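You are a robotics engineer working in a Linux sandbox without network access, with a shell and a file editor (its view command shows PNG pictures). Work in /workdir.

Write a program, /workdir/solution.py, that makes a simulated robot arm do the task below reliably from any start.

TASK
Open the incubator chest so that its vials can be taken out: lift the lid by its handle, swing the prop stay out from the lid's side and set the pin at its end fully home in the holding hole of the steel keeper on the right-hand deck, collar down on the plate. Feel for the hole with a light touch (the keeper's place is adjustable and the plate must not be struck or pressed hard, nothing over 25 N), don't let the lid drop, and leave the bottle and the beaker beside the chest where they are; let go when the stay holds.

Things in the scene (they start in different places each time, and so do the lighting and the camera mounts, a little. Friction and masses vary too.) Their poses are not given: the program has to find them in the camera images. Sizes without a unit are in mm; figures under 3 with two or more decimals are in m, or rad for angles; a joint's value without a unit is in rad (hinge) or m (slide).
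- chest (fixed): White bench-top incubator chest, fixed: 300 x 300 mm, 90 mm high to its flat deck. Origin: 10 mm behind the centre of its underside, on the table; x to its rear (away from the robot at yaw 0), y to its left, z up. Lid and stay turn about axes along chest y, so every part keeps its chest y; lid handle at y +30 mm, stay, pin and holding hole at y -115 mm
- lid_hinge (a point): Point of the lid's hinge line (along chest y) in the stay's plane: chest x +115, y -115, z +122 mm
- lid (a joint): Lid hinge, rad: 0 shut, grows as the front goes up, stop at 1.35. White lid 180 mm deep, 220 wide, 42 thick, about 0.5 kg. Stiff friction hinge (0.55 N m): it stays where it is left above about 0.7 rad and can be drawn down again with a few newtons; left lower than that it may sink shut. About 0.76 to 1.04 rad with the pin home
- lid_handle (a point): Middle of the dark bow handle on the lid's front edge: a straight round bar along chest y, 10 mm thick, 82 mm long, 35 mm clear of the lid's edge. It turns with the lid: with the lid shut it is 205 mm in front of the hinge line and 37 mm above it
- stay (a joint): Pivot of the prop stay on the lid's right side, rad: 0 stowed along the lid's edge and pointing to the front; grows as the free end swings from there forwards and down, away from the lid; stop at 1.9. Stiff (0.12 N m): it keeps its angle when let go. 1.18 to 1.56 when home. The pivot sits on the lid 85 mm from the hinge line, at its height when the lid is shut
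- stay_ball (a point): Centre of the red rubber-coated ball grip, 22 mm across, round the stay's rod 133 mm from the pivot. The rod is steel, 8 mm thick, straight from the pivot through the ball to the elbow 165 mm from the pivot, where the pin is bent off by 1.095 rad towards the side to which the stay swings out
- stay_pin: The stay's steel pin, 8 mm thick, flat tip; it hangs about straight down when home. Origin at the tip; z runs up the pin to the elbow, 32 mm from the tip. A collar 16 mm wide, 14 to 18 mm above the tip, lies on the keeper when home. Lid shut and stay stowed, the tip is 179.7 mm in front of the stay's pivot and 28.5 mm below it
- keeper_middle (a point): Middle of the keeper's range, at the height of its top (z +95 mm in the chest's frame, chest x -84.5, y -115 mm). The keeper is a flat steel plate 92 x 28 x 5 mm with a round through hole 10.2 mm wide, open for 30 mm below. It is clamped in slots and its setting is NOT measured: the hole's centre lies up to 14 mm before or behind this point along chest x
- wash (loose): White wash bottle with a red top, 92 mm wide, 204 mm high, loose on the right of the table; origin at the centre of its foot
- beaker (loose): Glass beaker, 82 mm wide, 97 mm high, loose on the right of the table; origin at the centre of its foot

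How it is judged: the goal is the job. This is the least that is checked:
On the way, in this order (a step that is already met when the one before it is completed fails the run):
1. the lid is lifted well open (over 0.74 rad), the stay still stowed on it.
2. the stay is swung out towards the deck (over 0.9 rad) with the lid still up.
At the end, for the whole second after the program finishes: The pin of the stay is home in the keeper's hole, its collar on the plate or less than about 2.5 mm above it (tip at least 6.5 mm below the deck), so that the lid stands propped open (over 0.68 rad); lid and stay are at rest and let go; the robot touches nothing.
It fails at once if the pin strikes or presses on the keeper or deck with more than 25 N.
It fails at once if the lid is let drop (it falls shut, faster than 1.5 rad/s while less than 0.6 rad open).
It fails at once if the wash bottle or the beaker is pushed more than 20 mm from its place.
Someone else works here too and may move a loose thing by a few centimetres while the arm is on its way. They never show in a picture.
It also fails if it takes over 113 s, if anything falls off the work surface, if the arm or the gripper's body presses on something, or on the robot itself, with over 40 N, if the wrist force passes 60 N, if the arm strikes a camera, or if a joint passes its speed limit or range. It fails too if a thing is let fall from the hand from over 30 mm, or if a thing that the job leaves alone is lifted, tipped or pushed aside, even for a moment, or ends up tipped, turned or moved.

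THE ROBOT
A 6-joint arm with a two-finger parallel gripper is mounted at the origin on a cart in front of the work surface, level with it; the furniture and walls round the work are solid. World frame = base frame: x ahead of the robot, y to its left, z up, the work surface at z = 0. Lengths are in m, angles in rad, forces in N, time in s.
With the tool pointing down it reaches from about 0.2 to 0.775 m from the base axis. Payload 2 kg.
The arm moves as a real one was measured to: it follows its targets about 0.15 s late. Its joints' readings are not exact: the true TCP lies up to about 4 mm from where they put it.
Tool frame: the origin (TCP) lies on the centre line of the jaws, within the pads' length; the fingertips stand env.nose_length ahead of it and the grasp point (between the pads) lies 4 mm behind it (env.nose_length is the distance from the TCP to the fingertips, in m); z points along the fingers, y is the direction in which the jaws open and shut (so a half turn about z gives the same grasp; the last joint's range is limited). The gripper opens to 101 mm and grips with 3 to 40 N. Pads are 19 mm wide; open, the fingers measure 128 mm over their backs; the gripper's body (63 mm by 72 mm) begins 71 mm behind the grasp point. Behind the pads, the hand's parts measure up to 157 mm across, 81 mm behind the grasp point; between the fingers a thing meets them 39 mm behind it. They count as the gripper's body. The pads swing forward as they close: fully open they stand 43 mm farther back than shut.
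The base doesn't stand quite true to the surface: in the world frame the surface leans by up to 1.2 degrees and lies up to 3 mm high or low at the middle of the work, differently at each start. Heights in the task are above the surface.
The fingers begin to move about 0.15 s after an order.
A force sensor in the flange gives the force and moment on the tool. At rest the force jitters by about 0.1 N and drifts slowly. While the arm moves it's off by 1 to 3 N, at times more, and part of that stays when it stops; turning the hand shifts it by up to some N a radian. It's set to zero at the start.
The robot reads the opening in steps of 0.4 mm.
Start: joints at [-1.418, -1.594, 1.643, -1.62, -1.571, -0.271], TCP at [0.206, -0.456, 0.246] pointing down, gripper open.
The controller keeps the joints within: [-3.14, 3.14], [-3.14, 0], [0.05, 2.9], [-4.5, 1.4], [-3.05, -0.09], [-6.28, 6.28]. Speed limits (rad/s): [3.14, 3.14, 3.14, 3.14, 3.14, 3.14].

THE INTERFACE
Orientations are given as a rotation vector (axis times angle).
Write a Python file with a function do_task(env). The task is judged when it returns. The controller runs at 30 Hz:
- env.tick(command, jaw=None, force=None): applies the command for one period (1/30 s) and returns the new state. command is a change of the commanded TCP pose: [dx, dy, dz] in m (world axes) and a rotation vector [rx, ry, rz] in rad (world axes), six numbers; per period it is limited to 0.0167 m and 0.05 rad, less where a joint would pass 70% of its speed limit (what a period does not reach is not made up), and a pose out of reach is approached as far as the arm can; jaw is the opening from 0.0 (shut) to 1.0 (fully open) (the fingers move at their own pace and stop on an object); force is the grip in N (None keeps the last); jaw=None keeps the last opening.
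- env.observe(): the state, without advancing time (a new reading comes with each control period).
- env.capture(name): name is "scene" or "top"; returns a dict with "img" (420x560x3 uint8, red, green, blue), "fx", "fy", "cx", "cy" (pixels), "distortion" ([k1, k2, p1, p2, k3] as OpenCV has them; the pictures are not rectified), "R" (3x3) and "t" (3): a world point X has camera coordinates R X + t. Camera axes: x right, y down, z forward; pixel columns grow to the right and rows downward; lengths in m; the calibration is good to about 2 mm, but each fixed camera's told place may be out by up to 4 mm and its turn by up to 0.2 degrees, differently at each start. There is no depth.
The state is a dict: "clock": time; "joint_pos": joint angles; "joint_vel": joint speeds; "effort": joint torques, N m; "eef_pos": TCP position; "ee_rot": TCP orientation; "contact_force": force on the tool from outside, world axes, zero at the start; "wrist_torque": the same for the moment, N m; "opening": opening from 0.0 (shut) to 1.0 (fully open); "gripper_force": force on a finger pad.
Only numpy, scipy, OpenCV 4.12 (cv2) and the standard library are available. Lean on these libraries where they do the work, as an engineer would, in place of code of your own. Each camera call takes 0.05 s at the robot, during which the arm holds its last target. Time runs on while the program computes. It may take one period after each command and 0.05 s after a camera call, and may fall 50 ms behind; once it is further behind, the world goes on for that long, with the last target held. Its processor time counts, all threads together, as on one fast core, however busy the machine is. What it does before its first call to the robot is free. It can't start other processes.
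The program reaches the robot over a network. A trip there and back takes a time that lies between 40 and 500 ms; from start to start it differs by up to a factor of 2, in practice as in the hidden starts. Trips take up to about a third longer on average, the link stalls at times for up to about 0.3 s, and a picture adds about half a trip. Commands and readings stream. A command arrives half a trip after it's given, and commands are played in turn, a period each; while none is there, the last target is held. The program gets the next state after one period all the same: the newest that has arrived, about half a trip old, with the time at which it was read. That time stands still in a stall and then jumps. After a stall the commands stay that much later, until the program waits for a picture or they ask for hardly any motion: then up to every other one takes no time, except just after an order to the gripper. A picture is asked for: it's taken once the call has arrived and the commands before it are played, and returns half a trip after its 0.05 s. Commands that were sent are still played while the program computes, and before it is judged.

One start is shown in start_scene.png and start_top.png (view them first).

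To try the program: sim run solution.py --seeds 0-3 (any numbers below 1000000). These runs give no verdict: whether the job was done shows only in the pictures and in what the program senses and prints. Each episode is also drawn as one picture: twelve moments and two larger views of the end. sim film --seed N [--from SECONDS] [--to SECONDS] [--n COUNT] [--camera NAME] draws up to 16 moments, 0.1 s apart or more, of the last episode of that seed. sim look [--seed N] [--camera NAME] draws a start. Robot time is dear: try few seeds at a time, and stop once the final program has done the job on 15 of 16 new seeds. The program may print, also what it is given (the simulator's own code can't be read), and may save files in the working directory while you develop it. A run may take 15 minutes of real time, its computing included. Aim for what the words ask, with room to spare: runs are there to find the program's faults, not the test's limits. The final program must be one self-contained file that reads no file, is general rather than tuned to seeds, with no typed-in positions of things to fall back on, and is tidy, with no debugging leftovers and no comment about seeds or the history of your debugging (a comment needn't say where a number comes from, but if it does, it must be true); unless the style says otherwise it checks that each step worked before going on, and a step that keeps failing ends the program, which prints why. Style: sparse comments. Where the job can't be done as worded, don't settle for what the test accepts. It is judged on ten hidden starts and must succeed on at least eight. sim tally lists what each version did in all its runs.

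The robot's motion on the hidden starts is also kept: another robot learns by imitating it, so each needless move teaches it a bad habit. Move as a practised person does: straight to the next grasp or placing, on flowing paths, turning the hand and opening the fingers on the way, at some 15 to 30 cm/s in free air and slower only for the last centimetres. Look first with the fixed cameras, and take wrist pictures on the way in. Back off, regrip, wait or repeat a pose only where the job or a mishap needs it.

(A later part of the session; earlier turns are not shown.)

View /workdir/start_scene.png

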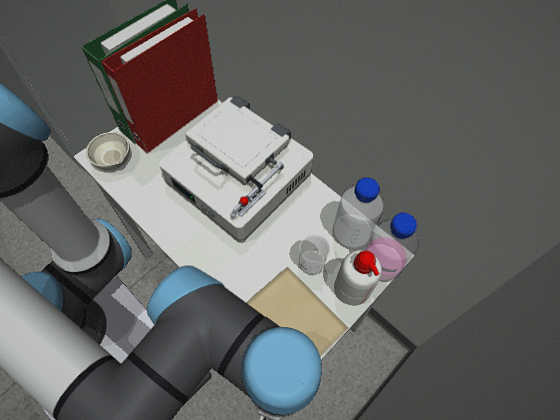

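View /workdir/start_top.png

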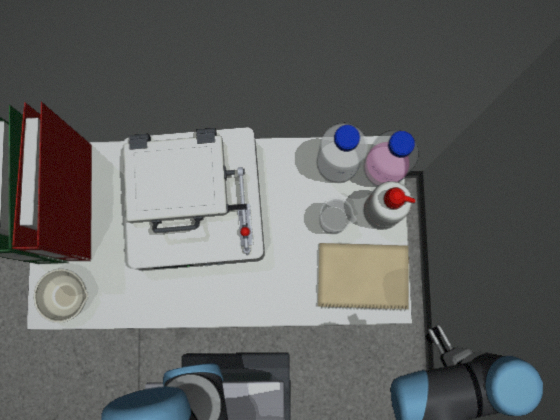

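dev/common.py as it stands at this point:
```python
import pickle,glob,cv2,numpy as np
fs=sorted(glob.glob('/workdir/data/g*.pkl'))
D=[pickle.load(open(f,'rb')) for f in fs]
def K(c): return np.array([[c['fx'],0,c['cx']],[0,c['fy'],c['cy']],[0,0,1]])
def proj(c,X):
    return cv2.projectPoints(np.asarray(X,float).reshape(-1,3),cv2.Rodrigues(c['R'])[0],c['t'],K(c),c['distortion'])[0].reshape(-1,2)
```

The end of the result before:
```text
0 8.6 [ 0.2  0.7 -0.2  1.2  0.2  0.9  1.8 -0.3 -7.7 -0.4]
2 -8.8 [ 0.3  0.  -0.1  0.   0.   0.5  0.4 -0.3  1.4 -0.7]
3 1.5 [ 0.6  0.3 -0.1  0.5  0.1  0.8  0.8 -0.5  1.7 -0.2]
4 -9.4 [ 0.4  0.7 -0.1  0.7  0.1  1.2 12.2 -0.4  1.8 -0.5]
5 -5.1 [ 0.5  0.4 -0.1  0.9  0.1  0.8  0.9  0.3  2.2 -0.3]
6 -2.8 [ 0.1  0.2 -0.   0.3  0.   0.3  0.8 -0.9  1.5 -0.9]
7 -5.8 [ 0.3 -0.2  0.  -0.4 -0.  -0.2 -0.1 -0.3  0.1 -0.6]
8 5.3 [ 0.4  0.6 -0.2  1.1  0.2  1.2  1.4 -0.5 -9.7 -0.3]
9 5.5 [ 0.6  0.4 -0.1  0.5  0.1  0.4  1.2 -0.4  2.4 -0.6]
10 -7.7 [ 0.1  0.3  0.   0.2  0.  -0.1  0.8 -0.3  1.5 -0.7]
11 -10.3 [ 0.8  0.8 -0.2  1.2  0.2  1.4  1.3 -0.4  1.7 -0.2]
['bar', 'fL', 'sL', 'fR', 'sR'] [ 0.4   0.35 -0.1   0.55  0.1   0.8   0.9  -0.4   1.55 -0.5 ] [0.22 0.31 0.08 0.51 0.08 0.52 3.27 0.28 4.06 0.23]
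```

```bash
cd /workdir; mkdir -p logs; cat > dev/base.py <<'E'
"""Open the incubator chest and prop its lid with the stay."""
import cv2
import numpy as np
from scipy.ndimage import map_coordinates
from scipy.spatial.transform import Rotation, Slerp

DT = 1 / 30
HINGE = np.array([0.115, 0.122])
STAY_Y, HANDLE_Y = -0.115, 0.030
PIVOT_R, BALL_R, ELBOW_R = 0.085, 0.133, 0.165
PIN_LENGTH, PIN_BEND = 0.032, 1.095
KEEPER_X, PLATE_Z = -0.0845, 0.095
JAW_SPAN = 0.101

def heading(angle):
    return np.array([-np.cos(angle), np.sin(angle)])

def xyz(xz, y):
    return np.array([xz[0], y, xz[1]])

def handle_at(lid):
    return xyz(HINGE + 0.205 * heading(lid) + 0.037 * heading(lid + np.pi / 2), HANDLE_Y)

def ball_at(lid, stay):
    return xyz(HINGE + PIVOT_R * heading(lid) + BALL_R * heading(lid - stay), STAY_Y)

TIP = ELBOW_R * heading(0) + PIN_LENGTH * heading(-PIN_BEND)
def tip_at(lid, stay):
    return HINGE + PIVOT_R * heading(lid) + ELBOW_R*heading(lid-stay)+PIN_LENGTH*heading(lid-stay-PIN_BEND)

def linkage(point, reach):
    d = np.asarray(point) - HINGE
    r = np.hypot(*d)
    lid = np.arctan2(d[1], -d[0]) + np.arccos(np.clip((PIVOT_R**2 + r**2 - reach**2) / (2 * PIVOT_R * r), -1, 1))
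    return lid, np.arccos(np.clip((r**2 - PIVOT_R**2 - reach**2) / (2 * PIVOT_R * reach), -1, 1))

def angles_for_tip(x, z):
    lid, bend = linkage((x, z), np.hypot(*TIP))
    return lid, bend - np.arctan2(-TIP[1], -TIP[0])

class Camera:
    def __init__(self, shot):
        self.img = shot["img"].astype(np.float32)
        self.K = np.array([[shot["fx"], 0, shot["cx"]], [0, shot["fy"], shot["cy"]], [0, 0, 1]])
        self.dist, self.R, self.t = (np.asarray(shot[k], float) for k in ("distortion", "R", "t"))
        self.centre = -self.R.T @ self.t
        self.grey = cv2.GaussianBlur(self.img.mean(2), (0, 0), 0.8)

    def project(self, points):
        c = points @ self.R.T + self.t
        p=c[...,:2]/c[...,2:]
        r2=(p**2).sum(-1,keepdims=True)
        return p*(1+self.dist[0]*r2)*self.K[[0,1],[0,1]]+self.K[:2,2]

    def brightness(self, points):
        uv = self.project(points)
        return map_coordinates(self.grey, [uv[..., 1], uv[..., 0]], order=1, mode="nearest")

    def hit(self, pixel, point, normal):
        ray = self.R.T @ np.append(cv2.undistortPoints(np.array([[pixel]], float), self.K, self.dist).ravel(), 1)
        return self.centre + ray * ((point - self.centre) @ normal) / (ray @ normal)

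    def red_spots(self):
        red = self.img[..., 0]
        mask = (red - self.img[..., 1:].max(2) > 0.45 * red) & (red > 45)
        n, _, stats, centres = cv2.connectedComponentsWithStats(mask.astype(np.uint8))
        return [centres[i] for i in range(1, n) if stats[i, 4] > 30 and stats[i, 2:4].max() < 18]

def landmarks():
    bar = np.linspace([-0.09, 0, 0.159], [-0.09, 0.06, 0.159], 8)
    dark, light = [bar, bar], [bar + [0.009, 0, 0], bar - [0.009, 0, 0]]
    for y in (0.105, -0.045):
        front = np.linspace([0.095, y - 0.014, 0.144], [0.095, y + 0.014, 0.144], 4)
        dark.append(front + [0.002, 0, 0]); light.append(front - [0.002, 0, 0])
        for side in (-1, 1):
            edge = np.linspace([0.098, y + 0.02 * side, 0.144], [0.107, y + 0.02 * side, 0.144], 6)
            dark.append(edge - [0, 0.002 * side, 0]); light.append(edge + [0, 0.002 * side, 0])
    return np.vstack(dark), np.vstack(light)

class Chest:
    def __init__(self, top, scene):
        ball = ball_at(0, 0); up=np.array([0,0,1.])
        spots = [[c.hit(p, ball, up) for p in c.red_spots()] for c in (top, scene)]
        pair = min(((a, b) for a in spots[0] for b in spots[1]), key=lambda ab: np.linalg.norm(ab[0] - ab[1]))
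        yaws = np.radians(np.arange(-45, 45, 0.1))
        turns = Rotation.from_euler("z", yaws[:,None]).as_matrix()
        score=0
        for cam, seen, w in zip((top, scene), pair, (1,0.5)):
            dark, light = (cam.brightness((m - ball) @ turns.transpose(0, 2, 1) + seen).mean(1) for m in landmarks())
            score = score + w*(light - dark) / (light + dark)
        self.score=score.max(); self.yaw=yaws[score.argmax()]
        self.R = turns[score.argmax()]
        self.seen=[p-self.R@ball for p in pair]
        self.origin = (pair[0]+pair[1])/2 - self.R @ ball
    def world(self,p): return self.origin+self.R@p
    def local(self,p): return self.R.T@(p-self.origin)

def ease(t):
    return t**3 * (10 - 15 * t + 6 * t * t)
E
cat > dev/p1_body.py <<'E'
import pickle,time
from scipy.interpolate import BPoly
class Arm:
    def __init__(self, env):
        self.env=env; self.state=env.observe()
        self.pos=self.state['eef_pos'].copy(); self.rot=Rotation.from_rotvec(self.state['ee_rot'])
        self.log=[]; self.tag=''
    def step(self,pos=None,rot=None,jaw=None,force=None):
        pos=self.pos if pos is None else pos; rot=self.rot if rot is None else rot
        cmd=np.r_[pos-self.pos,(rot*self.rot.inv()).as_rotvec()]
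        self.state=self.env.tick(cmd,jaw=None if jaw is None else jaw/JAW_SPAN,force=force)
        self.pos,self.rot=pos,rot
        self.log.append(dict(self.state,cmd=pos,crot=rot.as_rotvec(),tag=self.tag))
    def wait(self,t,**k):
        for _ in range(round(t/DT)): self.step(**k); k={}
def do_task(env):
    shots={}
    def cap(n,k):
        shots[k]=env.capture(n); return Camera(shots[k])
    chest=Chest(cap('top','top0'),cap('scene','scene0'))
    print(chest.origin,np.degrees(chest.yaw),chest.score)
    arm=Arm(env)
    try: run(arm,chest,cap)
    finally:
        pickle.dump(dict(log=arm.log,shots=shots,origin=chest.origin,R=chest.R,seen=chest.seen),open(f'/workdir/logs/{int(time.time()*10)}.pkl','wb'))
def run(arm,chest,cap):
    C=Rotation.from_matrix(chest.R)
    def hand(tilt,spin): return C*Rotation.from_euler('y',-tilt)*Rotation.from_euler('z',spin)*Rotation.from_euler('x',np.pi)
    def tcp(p,rot,depth): return chest.world(p)+rot.apply([0,0,depth])
    def glide(points,rot,T,turn=(0,1),**k):
        curve=BPoly(np.array([arm.pos,*points])[:,None],[0,1]); sl=Slerp([0,1],Rotation.concatenate([arm.rot,rot]))
        n=round(T/DT)
        for i in range(1,n+1):
            arm.step(curve(ease(i/n)),sl(ease(np.clip((i/n-turn[0])/(turn[1]-turn[0]),0,1))),**k); k={}
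    T0,T1,T2=0.42,-0.25,0.6; LID=1.22
    S0=-np.pi/2; S1=0
    r=hand(T0,S0); g=tcp(handle_at(0),r,0.006); z=r.apply([0,0,1])
    arm.tag='reach'
    glide([(arm.pos+g)/2+[0,0,.06],g-.14*z,g-.07*z,g],r,3.6,(0,.8),jaw=.044,force=12)
    arm.tag='close'; arm.wait(1.2,jaw=0)
    arm.tag='lift'; n=75
    for i in range(1,n+1):
        s=ease(i/n); r=hand(T0+(T1-T0)*s,S0); arm.step(tcp(handle_at(LID*s),r,.006),r)
    arm.tag='open'; arm.wait(.5); arm.wait(.2,jaw=.048); cap('scene','scene1'); cap('top','top1')
    z=r.apply([0,0,1]); r=hand(T1,S1); g=tcp(ball_at(LID,0),r,.004)
    arm.tag='cross'; glide([arm.pos-.09*z,g-.14*z,g-.09*z,g],r,3.0,(.15,.9))
    cap('scene','scene2')
    arm.tag='close2'; arm.wait(1.2,jaw=0,force=8)
    off=arm.state['opening']*JAW_SPAN-.022; fy=arm.state['contact_force']@chest.R[:,1]
    print('ball',off,fy)
    arm.tag='centre'
    for i in range(45):
        fy=arm.state['contact_force']@chest.R[:,1]; d=chest.R[:,1]*np.clip(fy*.0005,-.005,.005)*DT
        chest.origin=chest.origin+d; arm.step(arm.pos+d)
    lid1,st1=angles_for_tip(KEEPER_X+.022,PLATE_Z+.008); lid1=LID
    st1=angles_for_tip(KEEPER_X+.022,PLATE_Z)[1]-.04
    print(lid1,st1,tip_at(lid1,st1))
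    arm.tag='swing'; n=70
    for i in range(1,n+1):
        s=ease(i/n); r=hand(T1+(T2-T1)*s,S1); arm.step(tcp(ball_at(LID,st1*s),r,.004),r)
    arm.wait(.7); cap('scene','scene3')
    x,zz=tip_at(lid1,st1); f0=arm.state['contact_force']
    def go(x,z): arm.step(tcp(ball_at(*angles_for_tip(x,z)),r,.004))
    arm.tag='down'
    while zz>.085 and (arm.state['contact_force']-f0)[2]<4:
        zz-=.004*DT; go(x,zz)
    print('touch',x,zz)
    arm.tag='rest'; arm.wait(1.0)
    arm.tag='slide'
    while x>KEEPER_X-.022 and np.linalg.norm(arm.state['contact_force']-f0)<14:
        x-=.005*DT; go(x,zz)
    print('end',x,zz)
    arm.wait(.6); cap('scene','scene4')
E
cat dev/base.py dev/p1_body.py > dev/p1.py; sim run dev/p1.py --seeds 3; ls pics logs
```

```text
seed 3: ran (25.83 s)
  peaks (forces smoothed over 0.04 s; joint_speed as a share of its limit): {'wrist_N': 47.04, 'joint_speed': 0.48}
  printed:
    [ 5.31903490e-01 -1.07481765e-02 -5.55111512e-17] 1.5000000000006608 0.44575298
    ball -0.0009823809523809499 7.065390535378313
    1.22 1.6379929635665957 [-0.06685297  0.10289893]
    touch -0.06685297216461167 0.08756559673980983
    end -0.06685297216461167 0.08756559673980983
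seed 3 drawn, picture: /workdir/pics/film_13_3.png
1 run
logs:
17992174269.pkl

pics:
all_scene.png
all_top.png
film_13_3.png
look_1.png
z.png
```

```bash
cd /workdir; cat > dev/plot.py <<'E'
import pickle,glob,sys,cv2,numpy as np
def load(k=-1): return pickle.load(open(sorted(glob.glob('/workdir/logs/*.pkl'))[k],'rb'))
def table(L,tags,every=3):
    R,o=L['R'],L['origin']
    for i,s in enumerate(L['log']):
        if s['tag'] in tags and i%every==0:
            print(f"{s['tag'][:6]:6} {s['clock']:6.2f}",'cmd',*[f'{v:6.1f}' for v in R.T@(s['cmd']-o)*1e3],'pos',*[f'{v:6.1f}' for v in R.T@(s['eef_pos']-o)*1e3],'F',*[f'{v:5.1f}' for v in R.T@s['contact_force']],f"o {s['opening']*101:4.1f} g {s['gripper_force']:.1f} ty {(R.T@s['wrist_torque'])[1]:.2f}")
if __name__=='__main__':
    table(load(int(sys.argv[1])),sys.argv[2].split(','),int(sys.argv[3]))
E
python3 dev/plot.py -1 close,lift,open,close2,centre,swing,down,rest,slide 4; python3 -c "import matplotlib"
cat > dev/shots.py <<'E'
from plot import *
from common import proj
L=load(int(sys.argv[1])); ims=[]
for k,c in L['shots'].items():
    u,v=proj(c,L['origin']+L['R']@[-.03,-.08,.19])[0].astype(int)
    ims.append(cv2.resize(c['img'][v-75:v+75,u-75:u+75,::-1],None,fx=4,fy=4,interpolation=cv2.INTER_CUBIC))
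ims=ims[2:]
while len(ims)%3: ims.append(ims[0]*0)
cv2.imwrite('/workdir/pics/z.png',np.vstack([np.hstack(ims[i:i+3]) for i in range(0,len(ims),3)]))
E
python3 dev/shots.py -1
```

View /workdir/pics/film_13_3.png

View /workdir/pics/z.png

```text
close    4.20 cmd  -87.6   28.6  153.5 pos  -88.3   28.6  155.1 F   0.4  -0.5   0.5 o 43.9 g 0.0 ty 0.72
close    4.33 cmd  -87.6   28.6  153.5 pos  -87.8   28.6  154.0 F  -0.6  -0.7   0.2 o 43.9 g 0.0 ty 0.71
close    4.47 cmd  -87.6   28.6  153.5 pos  -87.6   28.6  153.6 F  -0.4  -0.5   0.6 o 43.9 g 0.0 ty 0.72
close    4.59 cmd  -87.6   28.6  153.5 pos  -87.6   28.6  153.5 F  -0.3  -0.7   0.6 o 35.8 g 0.0 ty 0.70
close    4.73 cmd  -87.6   28.6  153.5 pos  -87.6   28.6  153.5 F  -0.6  -0.6   0.6 o 17.7 g 0.0 ty 0.71
close    4.87 cmd  -87.6   28.6  153.5 pos  -87.5   28.6  153.7 F  -1.3   0.2   2.5 o  9.2 g 12.4 ty 0.71
close    5.00 cmd  -87.6   28.6  153.5 pos  -87.5   28.6  153.7 F  -1.3   0.0   2.2 o  9.2 g 12.4 ty 0.68
close    5.13 cmd  -87.6   28.6  153.5 pos  -87.5   28.6  153.7 F  -1.1  -0.1   2.4 o  9.2 g 12.4 ty 0.68
close    5.27 cmd  -87.6   28.6  153.5 pos  -87.5   28.6  153.7 F  -1.1  -0.0   2.3 o  9.2 g 12.4 ty 0.68
lift     5.39 cmd  -87.6   28.6  153.5 pos  -87.5   28.6  153.7 F  -1.3  -0.0   2.4 o  9.2 g 12.4 ty 0.68
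lift     5.53 cmd  -87.4   28.6  154.2 pos  -87.5   28.6  153.7 F  -1.0   0.2   2.4 o  9.2 g 12.4 ty 0.69
lift     5.66 cmd  -86.9   28.6  157.1 pos  -87.5   28.6  153.7 F  -1.1  -0.0   2.3 o  9.2 g 12.4 ty 0.69
lift     5.80 cmd  -85.7   28.6  163.3 pos  -87.5   28.6  153.8 F   3.6  -1.2  -4.3 o  9.2 g 11.5 ty 0.19
lift     5.93 cmd  -83.2   28.6  173.3 pos  -87.3   28.6  155.3 F   5.2  -1.3  -6.5 o  9.2 g 11.3 ty -0.04
lift     6.07 cmd  -79.0   28.6  187.1 pos  -86.6   28.6  159.6 F   3.3  -2.0  -6.7 o  9.2 g 11.3 ty 0.47
lift     6.20 cmd  -72.3   28.6  203.9 pos  -85.0   28.5  167.4 F  -1.1  -2.3  -6.5 o  9.2 g 11.6 ty 1.60
lift     6.33 cmd  -62.6   28.6  222.9 pos  -82.1   28.5  178.8 F  -9.3  -0.9  -5.1 o  9.2 g 12.2 ty 3.67
lift     6.46 cmd  -49.5   28.6  242.6 pos  -77.5   28.5  192.7 F -18.7  -1.0   0.0 o  9.2 g 13.2 ty 6.32
lift     6.60 cmd  -33.5   28.6  261.5 pos  -69.6   28.5  211.5 F -31.8   0.2   9.1 o  9.2 g 15.1 ty 9.71
lift     6.73 cmd  -15.2   28.6  278.5 pos  -58.8   28.4  231.3 F -38.3   1.2  16.1 o  9.6 g 17.5 ty 11.53
lift     6.87 cmd    4.2   28.6  292.6 pos  -44.2   28.4  251.5 F -36.7   1.1  20.3 o 11.1 g 17.1 ty 11.18
lift     7.00 cmd   23.3   28.6  303.3 pos  -26.9   28.4  270.4 F -34.3   1.5  26.4 o 12.2 g 16.7 ty 10.86
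lift     7.12 cmd   40.6   28.6  311.0 pos   -9.2   28.5  285.9 F -31.7   2.0  30.4 o 12.5 g 16.4 ty 10.55
lift     7.27 cmd   55.1   28.6  316.0 pos   11.5   28.5  300.1 F -19.3   0.7  19.0 o 12.5 g 9.4 ty 6.22
lift     7.32 cmd   66.0   28.6  318.9 pos   19.1   28.5  303.4 F -16.0  -0.1  16.9 o 10.3 g 8.6 ty 5.31
lift     7.53 cmd   73.1   28.6  320.5 pos   45.4   28.5  314.8 F -12.9   0.9  27.9 o  9.2 g 14.9 ty 5.78
lift     7.67 cmd   76.7   28.6  321.2 pos   54.0   28.6  317.8 F -12.8  -0.2  22.4 o  9.2 g 14.2 ty 4.95
lift     7.80 cmd   77.8   28.6  321.4 pos   63.9   28.6  320.5 F -10.8  -0.5  22.6 o  9.2 g 14.2 ty 4.49
open     7.93 cmd   77.8   28.6  321.4 pos   71.2   28.6  322.2 F  -9.8   0.9  24.0 o  9.2 g 14.4 ty 4.38
open     8.07 cmd   77.8   28.6  321.4 pos   75.1   28.6  322.9 F  -8.9   0.5  23.7 o  9.2 g 14.4 ty 4.27
open     8.20 cmd   77.8   28.6  321.4 pos   76.6   28.7  323.3 F  -9.1   0.3  23.4 o  9.2 g 14.4 ty 4.26
open     8.33 cmd   77.8   28.6  321.4 pos   76.9   28.7  323.4 F  -8.7   0.2  22.7 o  9.2 g 14.3 ty 4.17
open     8.47 cmd   77.8   28.6  321.4 pos   77.0   28.7  323.4 F  -8.7   0.1  22.5 o  9.2 g 14.3 ty 4.06
close2  12.69 cmd   39.1 -116.4  322.8 pos   31.8 -115.1  315.0 F  -1.4   0.3  -0.0 o 47.9 g 0.0 ty -0.43
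close2  12.82 cmd   39.1 -116.4  322.8 pos   31.8 -115.1  315.0 F  -1.3   0.2   0.0 o 47.9 g 0.0 ty -0.43
close2  12.96 cmd   39.1 -116.4  322.8 pos   31.8 -115.1  315.0 F  -1.3   0.2  -0.1 o 46.1 g 0.0 ty -0.42
close2  13.09 cmd   39.1 -116.4  322.8 pos   31.8 -115.1  315.0 F  -1.4   0.2  -0.1 o 29.1 g 0.0 ty -0.42
close2  13.22 cmd   39.1 -116.4  322.8 pos   31.7 -114.1  315.2 F  -2.9   7.0   2.8 o 21.0 g 8.9 ty 0.26
close2  13.36 cmd   39.1 -116.4  322.8 pos   31.7 -114.1  315.2 F  -2.8   7.0   3.1 o 21.0 g 8.9 ty 0.27
close2  13.49 cmd   39.1 -116.4  322.8 pos   31.7 -114.1  315.2 F  -2.8   7.0   3.1 o 21.0 g 8.9 ty 0.29
close2  13.62 cmd   39.1 -116.4  322.8 pos   31.7 -114.1  315.2 F  -2.8   6.9   3.0 o 21.0 g 8.9 ty 0.28
close2  13.76 cmd   39.1 -116.4  322.8 pos   31.7 -114.1  315.2 F  -2.9   7.1   3.0 o 21.0 g 8.9 ty 0.29
centre  13.89 cmd   39.1 -116.1  322.8 pos   31.7 -114.1  315.2 F  -2.8   7.0   2.9 o 21.0 g 8.9 ty 0.28
centre  14.03 cmd   39.1 -115.6  322.8 pos   31.7 -114.1  315.2 F  -2.9   6.8   3.0 o 21.0 g 8.9 ty 0.29
centre  14.16 cmd   39.1 -115.2  322.8 pos   31.7 -114.0  315.2 F  -2.8   6.3   3.0 o 21.0 g 8.8 ty 0.23
centre  14.29 cmd   39.1 -114.8  322.8 pos   31.7 -113.8  315.2 F  -2.5   4.3   2.5 o 21.0 g 8.6 ty 0.18
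centre  14.43 cmd   39.1 -114.6  322.8 pos   31.7 -113.7  315.2 F  -2.2   2.2   2.5 o 21.0 g 8.5 ty 0.13
centre  14.56 cmd   39.1 -114.5  322.8 pos   31.7 -113.5  315.2 F  -2.4   0.2   2.0 o 21.0 g 8.5 ty 0.09
centre  14.68 cmd   39.1 -114.5  322.8 pos   31.7 -113.5  315.2 F  -2.5  -1.0   2.2 o 21.0 g 8.5 ty 0.08
centre  14.82 cmd   39.1 -114.6  322.8 pos   31.7 -113.4  315.2 F  -2.5  -1.7   2.2 o 21.0 g 8.5 ty 0.07
centre  14.95 cmd   39.1 -114.7  322.8 pos   31.7 -113.4  315.2 F  -2.5  -1.9   2.1 o 21.0 g 8.5 ty 0.06
centre  15.09 cmd   39.1 -114.8  322.8 pos   31.7 -113.5  315.2 F  -2.5  -1.9   2.0 o 21.0 g 8.5 ty 0.10
centre  15.22 cmd   39.1 -114.9  322.8 pos   31.7 -113.5  315.2 F  -2.8  -1.8   2.2 o 21.0 g 8.5 ty 0.13
swing   15.36 cmd   39.1 -115.0  322.8 pos   31.7 -113.6  315.2 F  -2.8  -1.1   2.3 o 21.0 g 8.5 ty 0.15
swing   15.49 cmd   38.0 -115.0  322.4 pos   31.7 -113.6  315.2 F  -2.9  -0.5   2.1 o 21.0 g 8.5 ty 0.17
swing   15.62 cmd   34.4 -115.0  321.0 pos   31.7 -113.6  315.2 F  -2.6  -0.0   2.7 o 21.0 g 8.5 ty 0.13
swing   15.76 cmd   27.7 -115.0  317.9 pos   31.2 -113.6  314.9 F  -1.2   0.2   2.7 o 21.0 g 8.5 ty -0.08
swing   15.89 cmd   17.6 -115.0  312.4 pos   29.0 -113.6  313.9 F  -0.9   0.1   2.1 o 21.0 g 8.5 ty -0.22
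swing   16.02 cmd    5.0 -115.0  303.7 pos   24.1 -113.7  311.6 F  -0.0  -0.1  -0.8 o 21.0 g 8.4 ty -0.71
swing   16.16 cmd   -9.0 -115.0  291.2 pos   16.0 -113.7  307.2 F   3.0   0.6  -5.0 o 21.0 g 8.2 ty -1.68
swing   16.29 cmd  -22.4 -115.0  274.8 pos    5.1 -113.7  300.1 F   5.5  -0.1  -7.3 o 21.0 g 8.1 ty -2.52
swing   16.43 cmd  -33.7 -115.0  255.1 pos   -8.2 -113.8  289.9 F   2.8   0.1  -4.6 o 21.0 g 8.2 ty -1.71
swing   16.55 cmd  -41.4 -115.0  233.4 pos  -21.0 -113.9  276.8 F   2.8   0.3  -2.3 o 21.0 g 8.3 ty -1.06
swing   16.69 cmd  -45.2 -115.0  211.6 pos  -34.2 -113.9  258.0 F   1.2  -0.4  -0.4 o 21.0 g 8.3 ty -0.65
swing   16.82 cmd  -45.4 -115.0  191.4 pos  -43.8 -113.9  237.3 F   1.5   0.6  -1.5 o 21.0 g 8.4 ty -0.37
swing   16.96 cmd  -43.2 -115.0  174.3 pos  -49.6 -113.9  215.5 F   1.1   1.5   0.8 o 21.0 g 8.4 ty -0.18
swing   17.09 cmd  -39.9 -115.0  161.2 pos  -51.8 -113.9  194.4 F   0.7   1.7   0.9 o 21.0 g 8.4 ty -0.01
swing   17.22 cmd  -36.8 -115.0  152.2 pos  -51.0 -113.9  176.7 F   1.0   0.7   0.6 o 21.0 g 8.4 ty 0.11
swing   17.36 cmd  -34.6 -115.0  147.0 pos  -48.4 -113.9  160.5 F   0.4  -0.2   0.4 o 21.0 g 8.4 ty 0.21
swing   17.48 cmd  -33.7 -115.0  144.9 pos  -45.6 -113.8  149.9 F   0.7   0.1  -0.0 o 21.0 g 8.4 ty 0.26
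swing   17.62 cmd  -33.5 -115.0  144.5 pos  -42.9 -113.8  142.2 F   0.1  -0.6   0.5 o 21.0 g 8.4 ty 0.29
swing   17.76 cmd  -33.5 -115.0  144.5 pos  -41.4 -113.7  138.5 F   1.0  -0.5   0.8 o 21.0 g 8.4 ty 0.29
swing   17.89 cmd  -33.5 -115.0  144.5 pos  -40.8 -113.8  137.3 F   0.5  -0.8   0.8 o 21.0 g 8.4 ty 0.30
swing   18.02 cmd  -33.5 -115.0  144.5 pos  -40.7 -113.8  137.0 F   0.5  -0.8   0.9 o 21.0 g 8.4 ty 0.37
swing   18.16 cmd  -33.5 -115.0  144.5 pos  -40.6 -113.8  137.0 F   0.2  -1.0   1.1 o 21.0 g 8.4 ty 0.39
swing   18.29 cmd  -33.5 -115.0  144.5 pos  -40.6 -113.8  136.9 F   0.4  -0.7   0.9 o 21.0 g 8.4 ty 0.38
down    18.77 cmd  -33.6 -115.0  144.2 pos  -40.6 -113.8  136.9 F   0.3  -0.8   1.1 o 21.0 g 8.4 ty 0.39
down    18.89 cmd  -33.7 -115.0  143.8 pos  -40.6 -113.8  136.9 F   0.4  -0.9   0.9 o 21.0 g 8.4 ty 0.39
down    19.03 cmd  -33.8 -115.0  143.3 pos  -40.6 -113.8  136.8 F   0.8  -1.0   1.4 o 21.0 g 8.4 ty 0.23
down    19.17 cmd  -34.0 -115.0  142.9 pos  -40.7 -113.8  136.4 F   1.7  -1.1   0.8 o 21.0 g 8.4 ty 0.08
down    19.29 cmd  -34.1 -115.0  142.4 pos  -40.8 -113.8  136.1 F   2.2  -1.3   0.9 o 21.0 g 8.4 ty -0.10
down    19.43 cmd  -34.2 -115.0  142.0 pos  -40.9 -113.8  135.6 F   3.0  -1.3   1.0 o 21.0 g 8.3 ty -0.27
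down    19.57 cmd  -34.4 -115.0  141.5 pos  -41.0 -113.8  135.2 F   3.8  -1.2   0.6 o 21.0 g 8.3 ty -0.43
down    19.70 cmd  -34.5 -115.0  141.1 pos  -41.1 -113.8  134.8 F   4.4  -1.2   0.7 o 21.0 g 8.3 ty -0.50
down    19.83 cmd  -34.6 -115.0  140.6 pos  -41.2 -113.8  134.4 F   4.3  -1.3   0.6 o 21.0 g 8.3 ty -0.49
down    19.97 cmd  -34.7 -115.0  140.2 pos  -41.3 -113.8  133.9 F   3.9  -1.0   0.9 o 21.0 g 8.3 ty -0.50
down    20.10 cmd  -34.9 -115.0  139.7 pos  -41.5 -113.8  133.5 F   4.1  -1.1   0.5 o 21.0 g 8.3 ty -0.46
down    20.23 cmd  -35.0 -115.0  139.3 pos  -41.6 -113.8  133.0 F   4.0  -0.9   0.7 o 21.0 g 8.3 ty -0.49
down    20.37 cmd  -35.1 -115.0  138.8 pos  -41.7 -113.8  132.6 F   3.8  -1.1   0.7 o 21.0 g 8.3 ty -0.48
down    20.49 cmd  -35.2 -115.0  138.4 pos  -41.8 -113.8  132.2 F   4.0  -1.1   0.6 o 21.0 g 8.3 ty -0.48
down    20.62 cmd  -35.4 -115.0  137.9 pos  -42.0 -113.8  131.7 F   4.1  -1.1   0.2 o 21.0 g 8.3 ty -0.47
down    20.77 cmd  -35.5 -115.0  137.5 pos  -42.1 -113.8  131.2 F   3.6  -1.1   0.3 o 21.0 g 8.3 ty -0.47
down    20.90 cmd  -35.6 -115.0  137.0 pos  -42.2 -113.8  130.8 F   4.1  -1.2   0.4 o 21.0 g 8.3 ty -0.46
down    21.03 cmd  -35.8 -115.0  136.5 pos  -42.4 -113.8  130.3 F   4.2  -0.9   0.6 o 21.0 g 8.3 ty -0.46
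down    21.16 cmd  -35.9 -115.0  136.1 pos  -42.5 -113.8  129.9 F   4.0  -1.1   0.5 o 21.0 g 8.3 ty -0.46
down    21.30 cmd  -36.0 -115.0  135.6 pos  -42.6 -113.8  129.4 F   3.9  -1.2   0.8 o 21.0 g 8.3 ty -0.47
down    21.43 cmd  -36.1 -115.0  135.2 pos  -42.7 -113.8  129.0 F   4.2  -1.1   0.6 o 21.0 g 8.3 ty -0.46
down    21.57 cmd  -36.3 -115.0  134.7 pos  -42.9 -113.8  128.5 F   4.1  -1.3   0.8 o 21.0 g 8.3 ty -0.46
down    21.69 cmd  -36.4 -115.0  134.3 pos  -43.0 -113.8  128.1 F   4.1  -1.1   0.8 o 21.0 g 8.3 ty -0.46
down    21.83 cmd  -36.5 -115.0  133.8 pos  -43.1 -113.8  127.6 F   4.0  -1.2   1.1 o 21.0 g 8.3 ty -0.47
down    21.97 cmd  -36.6 -115.0  133.4 pos  -43.3 -113.8  127.2 F   4.1  -0.9   0.9 o 21.0 g 8.3 ty -0.46
down    22.09 cmd  -36.8 -115.0  132.9 pos  -43.4 -113.8  126.7 F   4.0  -1.1   0.5 o 21.0 g 8.3 ty -0.45
down    22.23 cmd  -36.9 -115.0  132.4 pos  -43.5 -113.8  126.3 F   4.0  -1.1   0.7 o 21.0 g 8.3 ty -0.46
down    22.37 cmd  -37.0 -115.0  132.0 pos  -43.6 -113.8  125.8 F   4.0  -0.9   1.4 o 21.0 g 8.3 ty -0.53
down    22.50 cmd  -37.2 -115.0  131.5 pos  -43.6 -113.8  125.6 F   1.5   0.1   5.6 o 21.0 g 8.6 ty -0.67
rest    22.63 cmd  -37.2 -115.0  131.5 pos  -43.6 -113.8  125.5 F  -0.8   1.1   9.8 o 21.0 g 8.8 ty -0.83
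rest    22.77 cmd  -37.2 -115.0  131.5 pos  -43.5 -113.9  125.3 F  -2.5   2.0  13.1 o 21.0 g 9.1 ty -0.99
rest    22.90 cmd  -37.2 -115.0  131.5 pos  -43.5 -113.9  125.3 F  -3.1   2.3  14.1 o 21.0 g 9.1 ty -1.04
rest    23.03 cmd  -37.2 -115.0  131.5 pos  -43.5 -113.9  125.2 F  -3.3   2.3  14.3 o 21.0 g 9.1 ty -1.03
rest    23.17 cmd  -37.2 -115.0  131.5 pos  -43.5 -113.9  125.2 F  -3.1   2.5  14.1 o 21.0 g 9.1 ty -1.03
rest    23.30 cmd  -37.2 -115.0  131.5 pos  -43.5 -113.9  125.2 F  -3.0   2.3  14.2 o 21.0 g 9.1 ty -1.03
rest    23.43 cmd  -37.2 -115.0  131.5 pos  -43.5 -113.9  125.2 F  -3.0   2.3  14.2 o 21.0 g 9.1 ty -1.03
slide   23.57 cmd  -37.2 -115.0  131.5 pos  -43.5 -113.9  125.2 F  -3.1   2.5  14.4 o 21.0 g 9.1 ty -1.05
slide   23.70 cmd  -37.2 -115.0  131.5 pos  -43.5 -113.9  125.2 F  -3.2   2.5  14.3 o 21.0 g 9.1 ty -1.03
slide   23.83 cmd  -37.2 -115.0  131.5 pos  -43.5 -113.9  125.2 F  -3.1   2.5  14.3 o 21.0 g 9.1 ty -1.04
slide   23.97 cmd  -37.2 -115.0  131.5 pos  -43.5 -113.9  125.2 F  -3.0   2.4  14.3 o 21.0 g 9.1 ty -1.03
slide   24.10 cmd  -37.2 -115.0  131.5 pos  -43.5 -113.9  125.2 F  -3.2   2.3  14.4 o 21.0 g 9.1 ty -1.03
Traceback (most recent call last):
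  File "<string>", line 1, in <module>
    import matplotlib
ModuleNotFoundError: No module named 'matplotlib'
```

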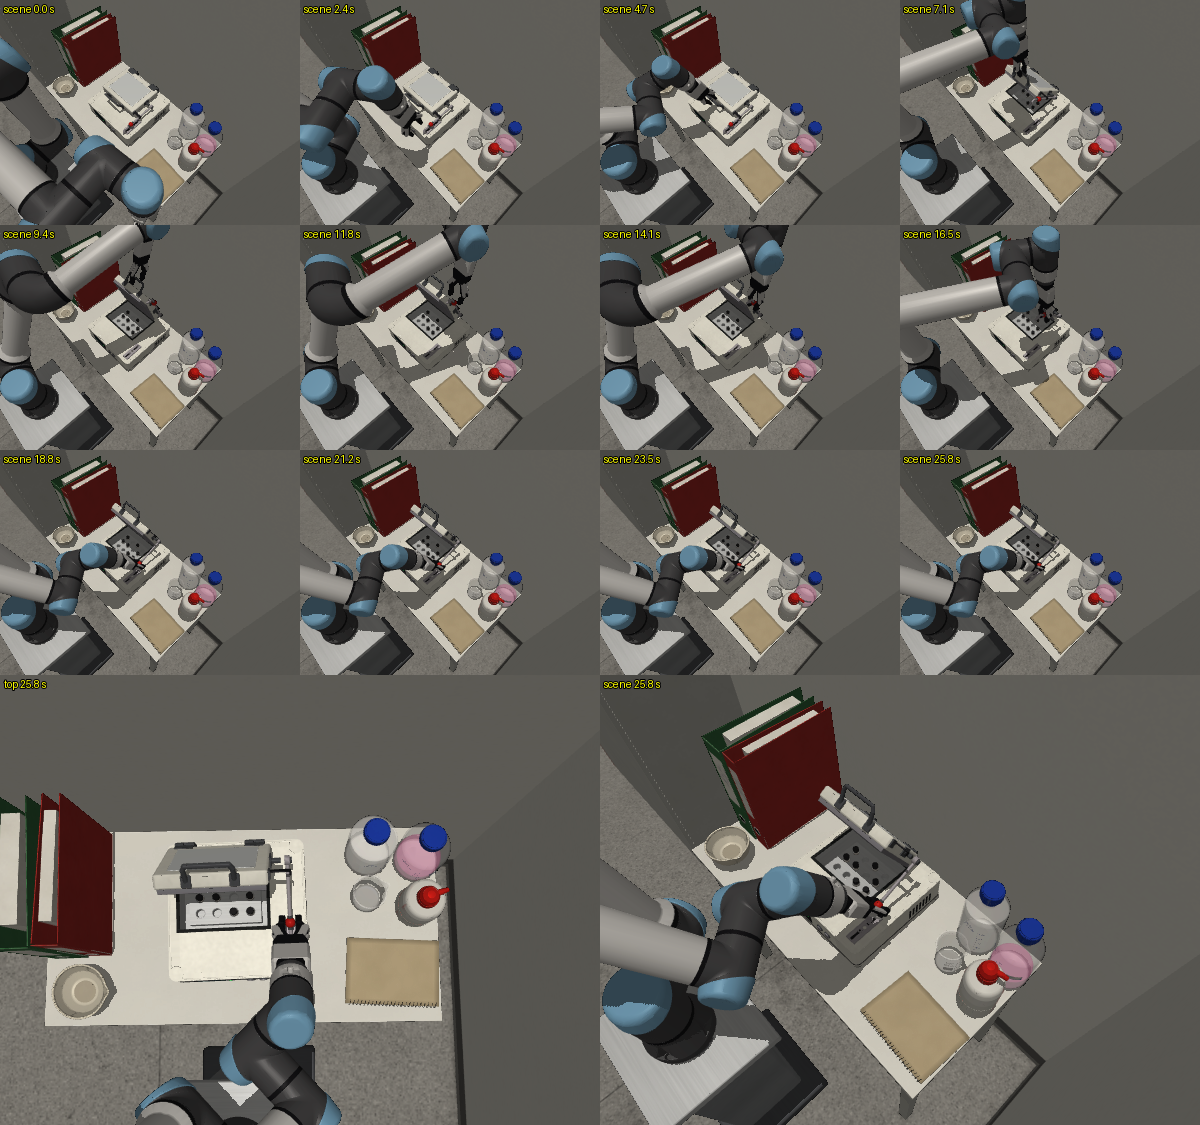

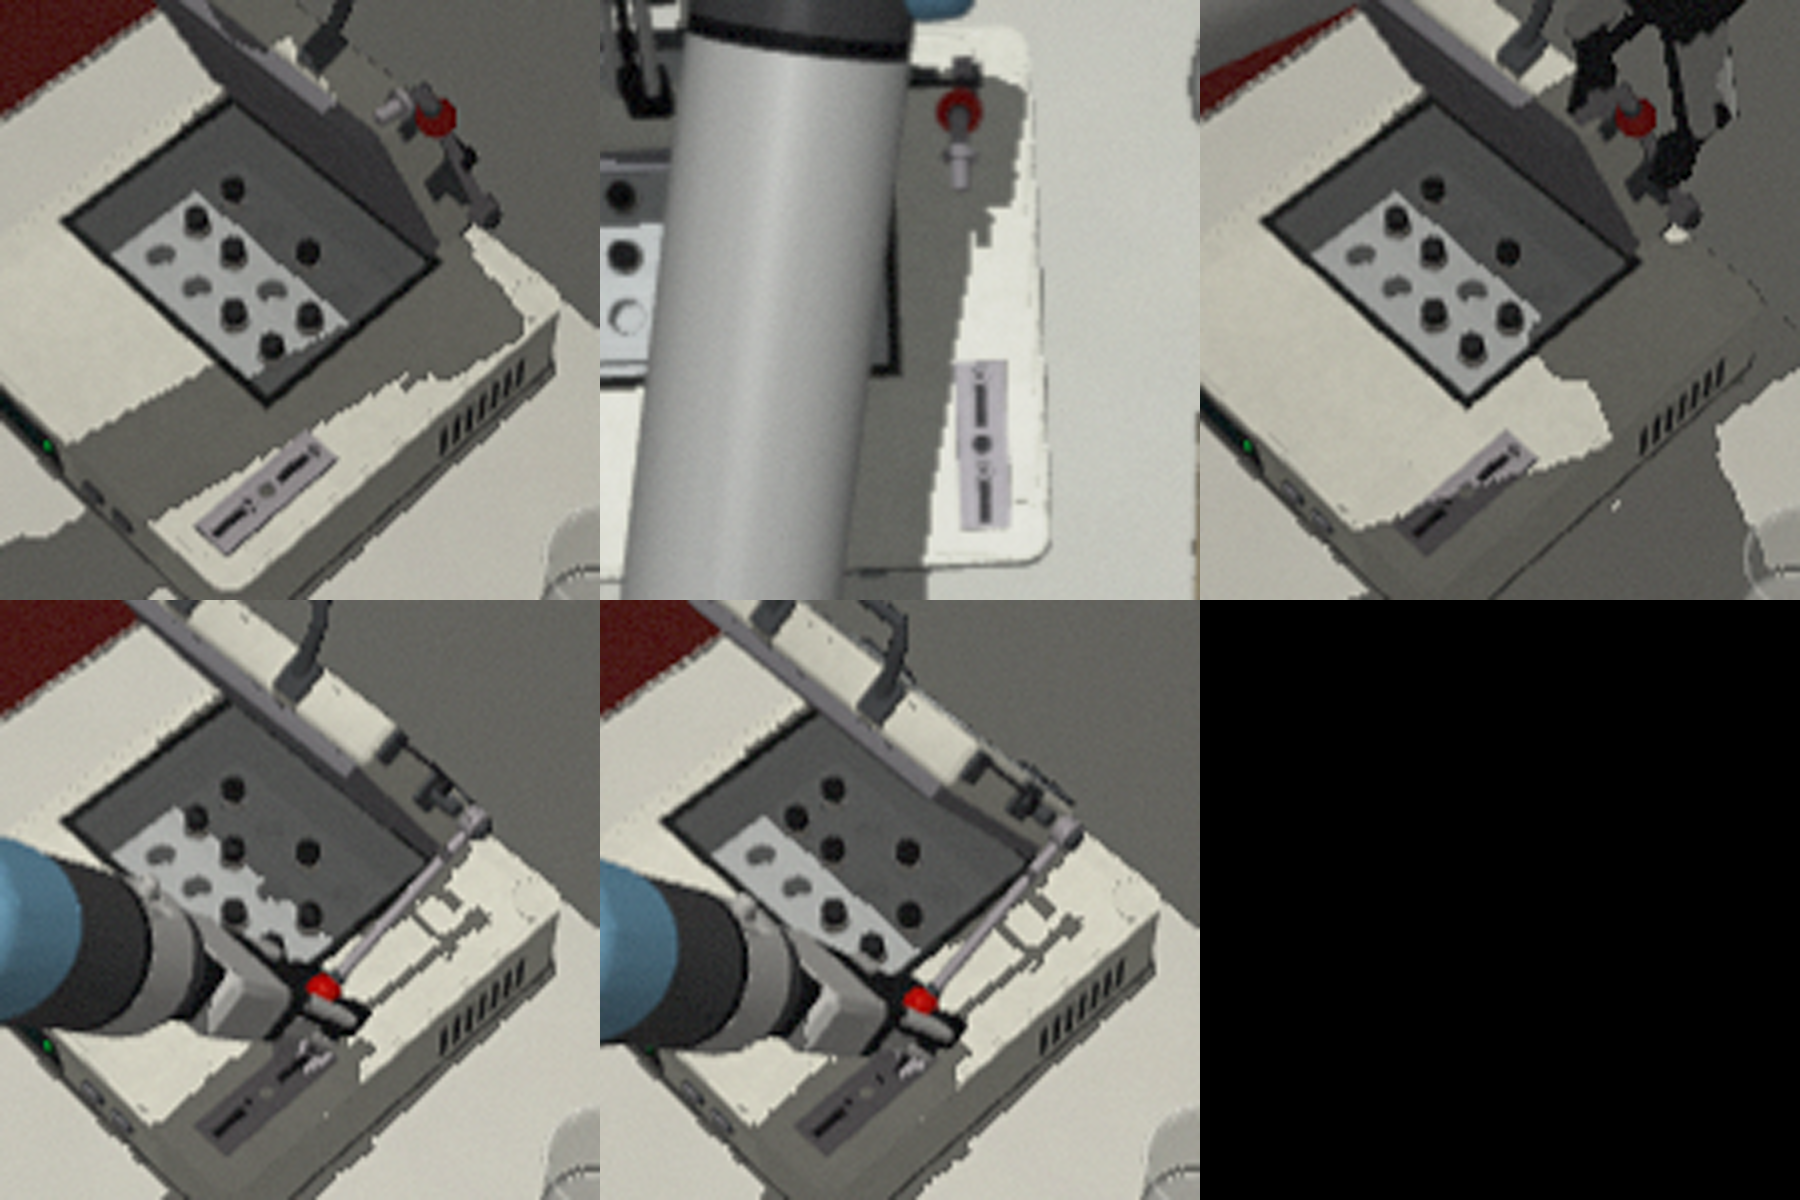

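```bash
cd /workdir; cat > dev/kin.py <<'E'
from base import *
from plot import load
from scipy.optimize import least_squares
d=[.1625,0,0,.1333,.0997,.0996];a=[0,-.425,-.3922,0,0,0];al=[np.pi/2,0,0,np.pi/2,-np.pi/2,0]
def fk(q,L=.223):
    T=np.diag([-1.,-1,1,1]);P=[]
    for i in range(6):
        c,s,ca,sa=np.cos(q[i]),np.sin(q[i]),np.cos(al[i]),np.sin(al[i])
        T=T@np.array([[c,-s*ca,s*sa,a[i]*c],[s,c*ca,-c*sa,a[i]*s],[0,sa,ca,d[i]],[0,0,0,1]]);P.append(T[:3,3])
    return T[:3,3]+L*T[:3,2],T[:3,:3],P
def ik(p,z,q0=[-.2,-1.7,2,-2,-1.57]):
    r=least_squares(lambda q:np.r_[fk([*q,0])[0]-p,.3*(fk([*q,0])[1][:,2]-z)],q0);return r.x,r.cost
if __name__=='__main__':
    L=load()
    for s in L['log'][::130]: print(s['joint_pos'].round(2),(fk(s['joint_pos'])[0]-s['eef_pos']).round(4))
    for o,yaw in (([.52,-.03,0],0),([.52,.02,0],.2),([.52,.02,0],-.2),([.59,.07,0],.2),([.59,.07,0],-.2)):
        R=Rotation.from_euler('z',yaw).as_matrix(); print(o,yaw)
        for nm,p,ts in (('shut',handle_at(0),(30,40,45,50)),('open',handle_at(1.2)+[0,0,.04],(10,20)),('ball',ball_at(1.2,0)+[0,0,.07],(0,5)),('home',ball_at(.76,1.18),(35,40)),('away',ball_at(.76,1.18)+[-.04,0,.07],(35,))):
            for t in ts:
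                q,c=ik(o+R@p,R@[np.sin(np.radians(t)),0,-np.cos(np.radians(t))]); print('  ',nm,t,q.round(2),round(c,6),fk([*q,0])[2][3].round(2))
E
cd dev; python3 kin.py; cat > k1.py <<'E'
from base import *
from plot import load
L=load(); ims=[]
for k,i in (('top1',0),('scene1',1),('scene2',1),('scene4',1)):
    c=Camera(L['shots'][k]); xs=np.arange(-.16,-.01,.0002); ys=np.arange(-.09,-.14,-.0002)
    G=np.stack([*np.meshgrid(xs,ys),np.full((len(ys),len(xs)),.095)],-1)
    im=cv2.remap(c.img,c.project(G@L['R'].T+L['seen'][i]).astype(np.float32),None,cv2.INTER_CUBIC).clip(0,255).astype(np.uint8)[...,::-1].copy()
    for x in np.arange(-.16,-.01,.01): cv2.line(im,(int((x+.16)/.0002),0),(int((x+.16)/.0002),10),(0,255,0))
    ims.append(im)
cv2.imwrite('/workdir/pics/z.png',np.vstack(ims))
E
python3 k1.py
```

View /workdir/pics/z.png

```text
[-1.42 -1.59  1.64 -1.62 -1.57 -0.27] [-0.0007 -0.     -0.0006]
[-0.4  -2.    2.36 -2.32 -1.4   1.18] [-0.0003 -0.0006 -0.0008]
[-0.16 -1.05  0.71 -0.98 -1.62  1.39] [-0.0002 -0.0007 -0.0005]
[-0.39 -1.17  0.92 -1.1  -1.66 -0.4 ] [-0.0004 -0.0006 -0.0005]
[-0.81 -1.83  2.41 -2.58 -1.13 -0.73] [-0.0005 -0.0004 -0.0008]
[-0.81 -1.82  2.44 -2.62 -1.13 -0.74] [-0.0005 -0.0004 -0.0008]
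[0.52, -0.03, 0] 0
   shut 30 [-0.52 -2.13  2.47 -2.37 -1.32] 0.0 [0.19 0.04 0.39]
   shut 40 [-0.64 -2.26  2.63 -2.53 -1.18] 0.0 [0.16 0.05 0.35]
   shut 45 [-0.72 -2.33  2.71 -2.59 -1.09] 0.0 [0.14 0.05 0.33]
   shut 50 [-0.82 -2.42  2.78 -2.62 -0.98] 0.0 [0.13 0.06 0.3 ]
   open 10 [-0.25 -1.48  1.26 -1.53 -1.53] 0.0 [0.44 0.02 0.67]
   open 20 [-0.28 -1.61  1.48 -1.78 -1.48] 0.0 [0.39 0.03 0.64]
   ball 0 [-0.49 -1.35  0.98 -1.2  -1.57] 0.0 [ 0.47 -0.1   0.72]
   ball 5 [-0.51 -1.43  1.1  -1.32 -1.53] 0.0 [ 0.44 -0.1   0.71]
   home 35 [-0.95 -1.94  2.49 -2.51 -1.08] 0.0 [ 0.21 -0.07  0.35]
   home 40 [-1.02 -1.97  2.57 -2.58 -0.99] 0.0 [ 0.2  -0.07  0.33]
   away 35 [-1.09 -2.18  2.39 -2.09 -1.04] 0.0 [ 0.18 -0.06  0.43]
[0.52, 0.02, 0] 0.2
   shut 30 [-0.52 -2.15  2.46 -2.29 -1.23] 0.0 [0.19 0.05 0.4 ]
   shut 40 [-0.68 -2.3   2.61 -2.37 -1.05] 0.0 [0.15 0.05 0.36]
   shut 45 [-0.79 -2.39  2.68 -2.37 -0.94] 0.0 [0.14 0.05 0.34]
   shut 50 [-0.9  -2.5   2.75 -2.32 -0.82] 0.0 [0.13 0.05 0.32]
   open 10 [-0.15 -1.48  1.27 -1.52 -1.51] 0.0 [0.44 0.07 0.67]
   open 20 [-0.19 -1.62  1.49 -1.77 -1.44] 0.0 [0.39 0.06 0.64]
   ball 0 [-0.38 -1.32  0.95 -1.2  -1.57] 0.0 [ 0.49 -0.05  0.72]
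   ball 5 [-0.41 -1.4   1.07 -1.31 -1.52] 0.0 [ 0.46 -0.05  0.71]
   home 35 [-0.87 -1.87  2.44 -2.46 -1.04] 0.0 [ 0.23 -0.07  0.36]
   home 40 [-0.94 -1.89  2.51 -2.52 -0.95] 0.0 [ 0.22 -0.07  0.34]
   away 35 [-1.   -2.09  2.34 -2.06 -1.01] 0.0 [ 0.2  -0.07  0.44]
[0.52, 0.02, 0] -0.2
   shut 30 [-0.12 -2.01  2.42 -2.51 -1.61] 0.0 [0.19 0.11 0.39]
   shut 40 [-0.11 -2.04  2.57 -2.8  -1.63] 0.0 [0.16 0.12 0.34]
   shut 45 [-0.1  -2.03  2.65 -2.97 -1.64] 0.0 [0.14 0.12 0.32]
   shut 50 [-0.09 -1.99  2.72 -3.17 -1.66] 0.0 [0.13 0.12 0.29]
   open 10 [-0.16 -1.46  1.25 -1.53 -1.58] 0.0 [0.45 0.06 0.67]
   open 20 [-0.16 -1.59  1.46 -1.8  -1.58] 0.0 [0.4  0.07 0.64]
   ball 0 [-0.43 -1.44  1.09 -1.22 -1.57] 0.0 [ 0.44 -0.06  0.72]
   ball 5 [-0.45 -1.52  1.2  -1.34 -1.55] 0.0 [ 0.42 -0.05  0.71]
   home 35 [-0.72 -2.1   2.61 -2.63 -1.28] 0.0 [0.19 0.01 0.34]
   home 40 [-0.78 -2.14  2.69 -2.73 -1.21] 0.0 [0.17 0.02 0.32]
   away 35 [-0.84 -2.39  2.5  -2.18 -1.22] 0.0 [0.15 0.03 0.41]
[0.59, 0.07, 0] 0.2
   shut 30 [-0.26 -1.87  2.33 -2.52 -1.35] 0.0 [0.25 0.07 0.39]
   shut 40 [-0.33 -1.92  2.5  -2.77 -1.24] 0.0 [0.22 0.07 0.35]
   shut 45 [-0.37 -1.93  2.58 -2.92 -1.18] 0.0 [0.2  0.06 0.32]
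   shut 50 [-0.42 -1.91  2.66 -3.09 -1.11] 0.0 [0.19 0.06 0.3 ]
   open 10 [-0.05 -1.29  1.04 -1.49 -1.53] 0.0 [0.5  0.11 0.67]
   open 20 [-0.07 -1.43  1.3  -1.77 -1.48] 0.0 [0.46 0.1  0.64]
   ball 0 [-0.26 -1.13  0.67 -1.12 -1.57] 0.0 [ 0.55 -0.01  0.72]
   ball 5 [-0.28 -1.22  0.84 -1.27 -1.53] 0.0 [ 0.53 -0.01  0.71]
   home 35 [-0.61 -1.69  2.34 -2.67 -1.14] 0.0 [ 0.29 -0.04  0.35]
   home 40 [-0.66 -1.69  2.41 -2.79 -1.06] 0.0 [ 0.27 -0.04  0.33]
   away 35 [-0.7  -1.92  2.28 -2.35 -1.1 ] 0.0 [ 0.26 -0.04  0.42]
[0.59, 0.07, 0] -0.2
   shut 30 [ 0.05 -1.74  2.25 -2.59 -1.69] 0.0 [0.26 0.15 0.39]
   shut 40 [ 0.08 -1.74  2.39 -2.9  -1.75] 0.0 [0.23 0.15 0.34]
   shut 45 [ 0.1  -1.72  2.46 -3.07 -1.78] 0.0 [0.21 0.16 0.32]
   shut 50 [ 0.12 -1.67  2.52 -3.26 -1.81] 0.0 [0.2  0.16 0.29]
   open 10 [-0.06 -1.26  1.   -1.49 -1.59] 0.0 [0.52 0.1  0.67]
   open 20 [-0.05 -1.4   1.26 -1.78 -1.62] 0.0 [0.47 0.11 0.64]
   ball 0 [-0.3  -1.27  0.87 -1.18 -1.57] 0.0 [ 0.51 -0.02  0.72]
   ball 5 [-0.31 -1.35  1.01 -1.32 -1.56] 0.0 [ 0.48 -0.01  0.71]
   home 35 [-0.41 -1.81  2.47 -2.83 -1.45] 0.0 [0.24 0.04 0.33]
   home 40 [-0.42 -1.81  2.55 -3.   -1.43] 0.0 [0.23 0.04 0.31]
   away 35 [-0.44 -2.08  2.41 -2.51 -1.43] 0.0 [0.21 0.05 0.4 ]
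```

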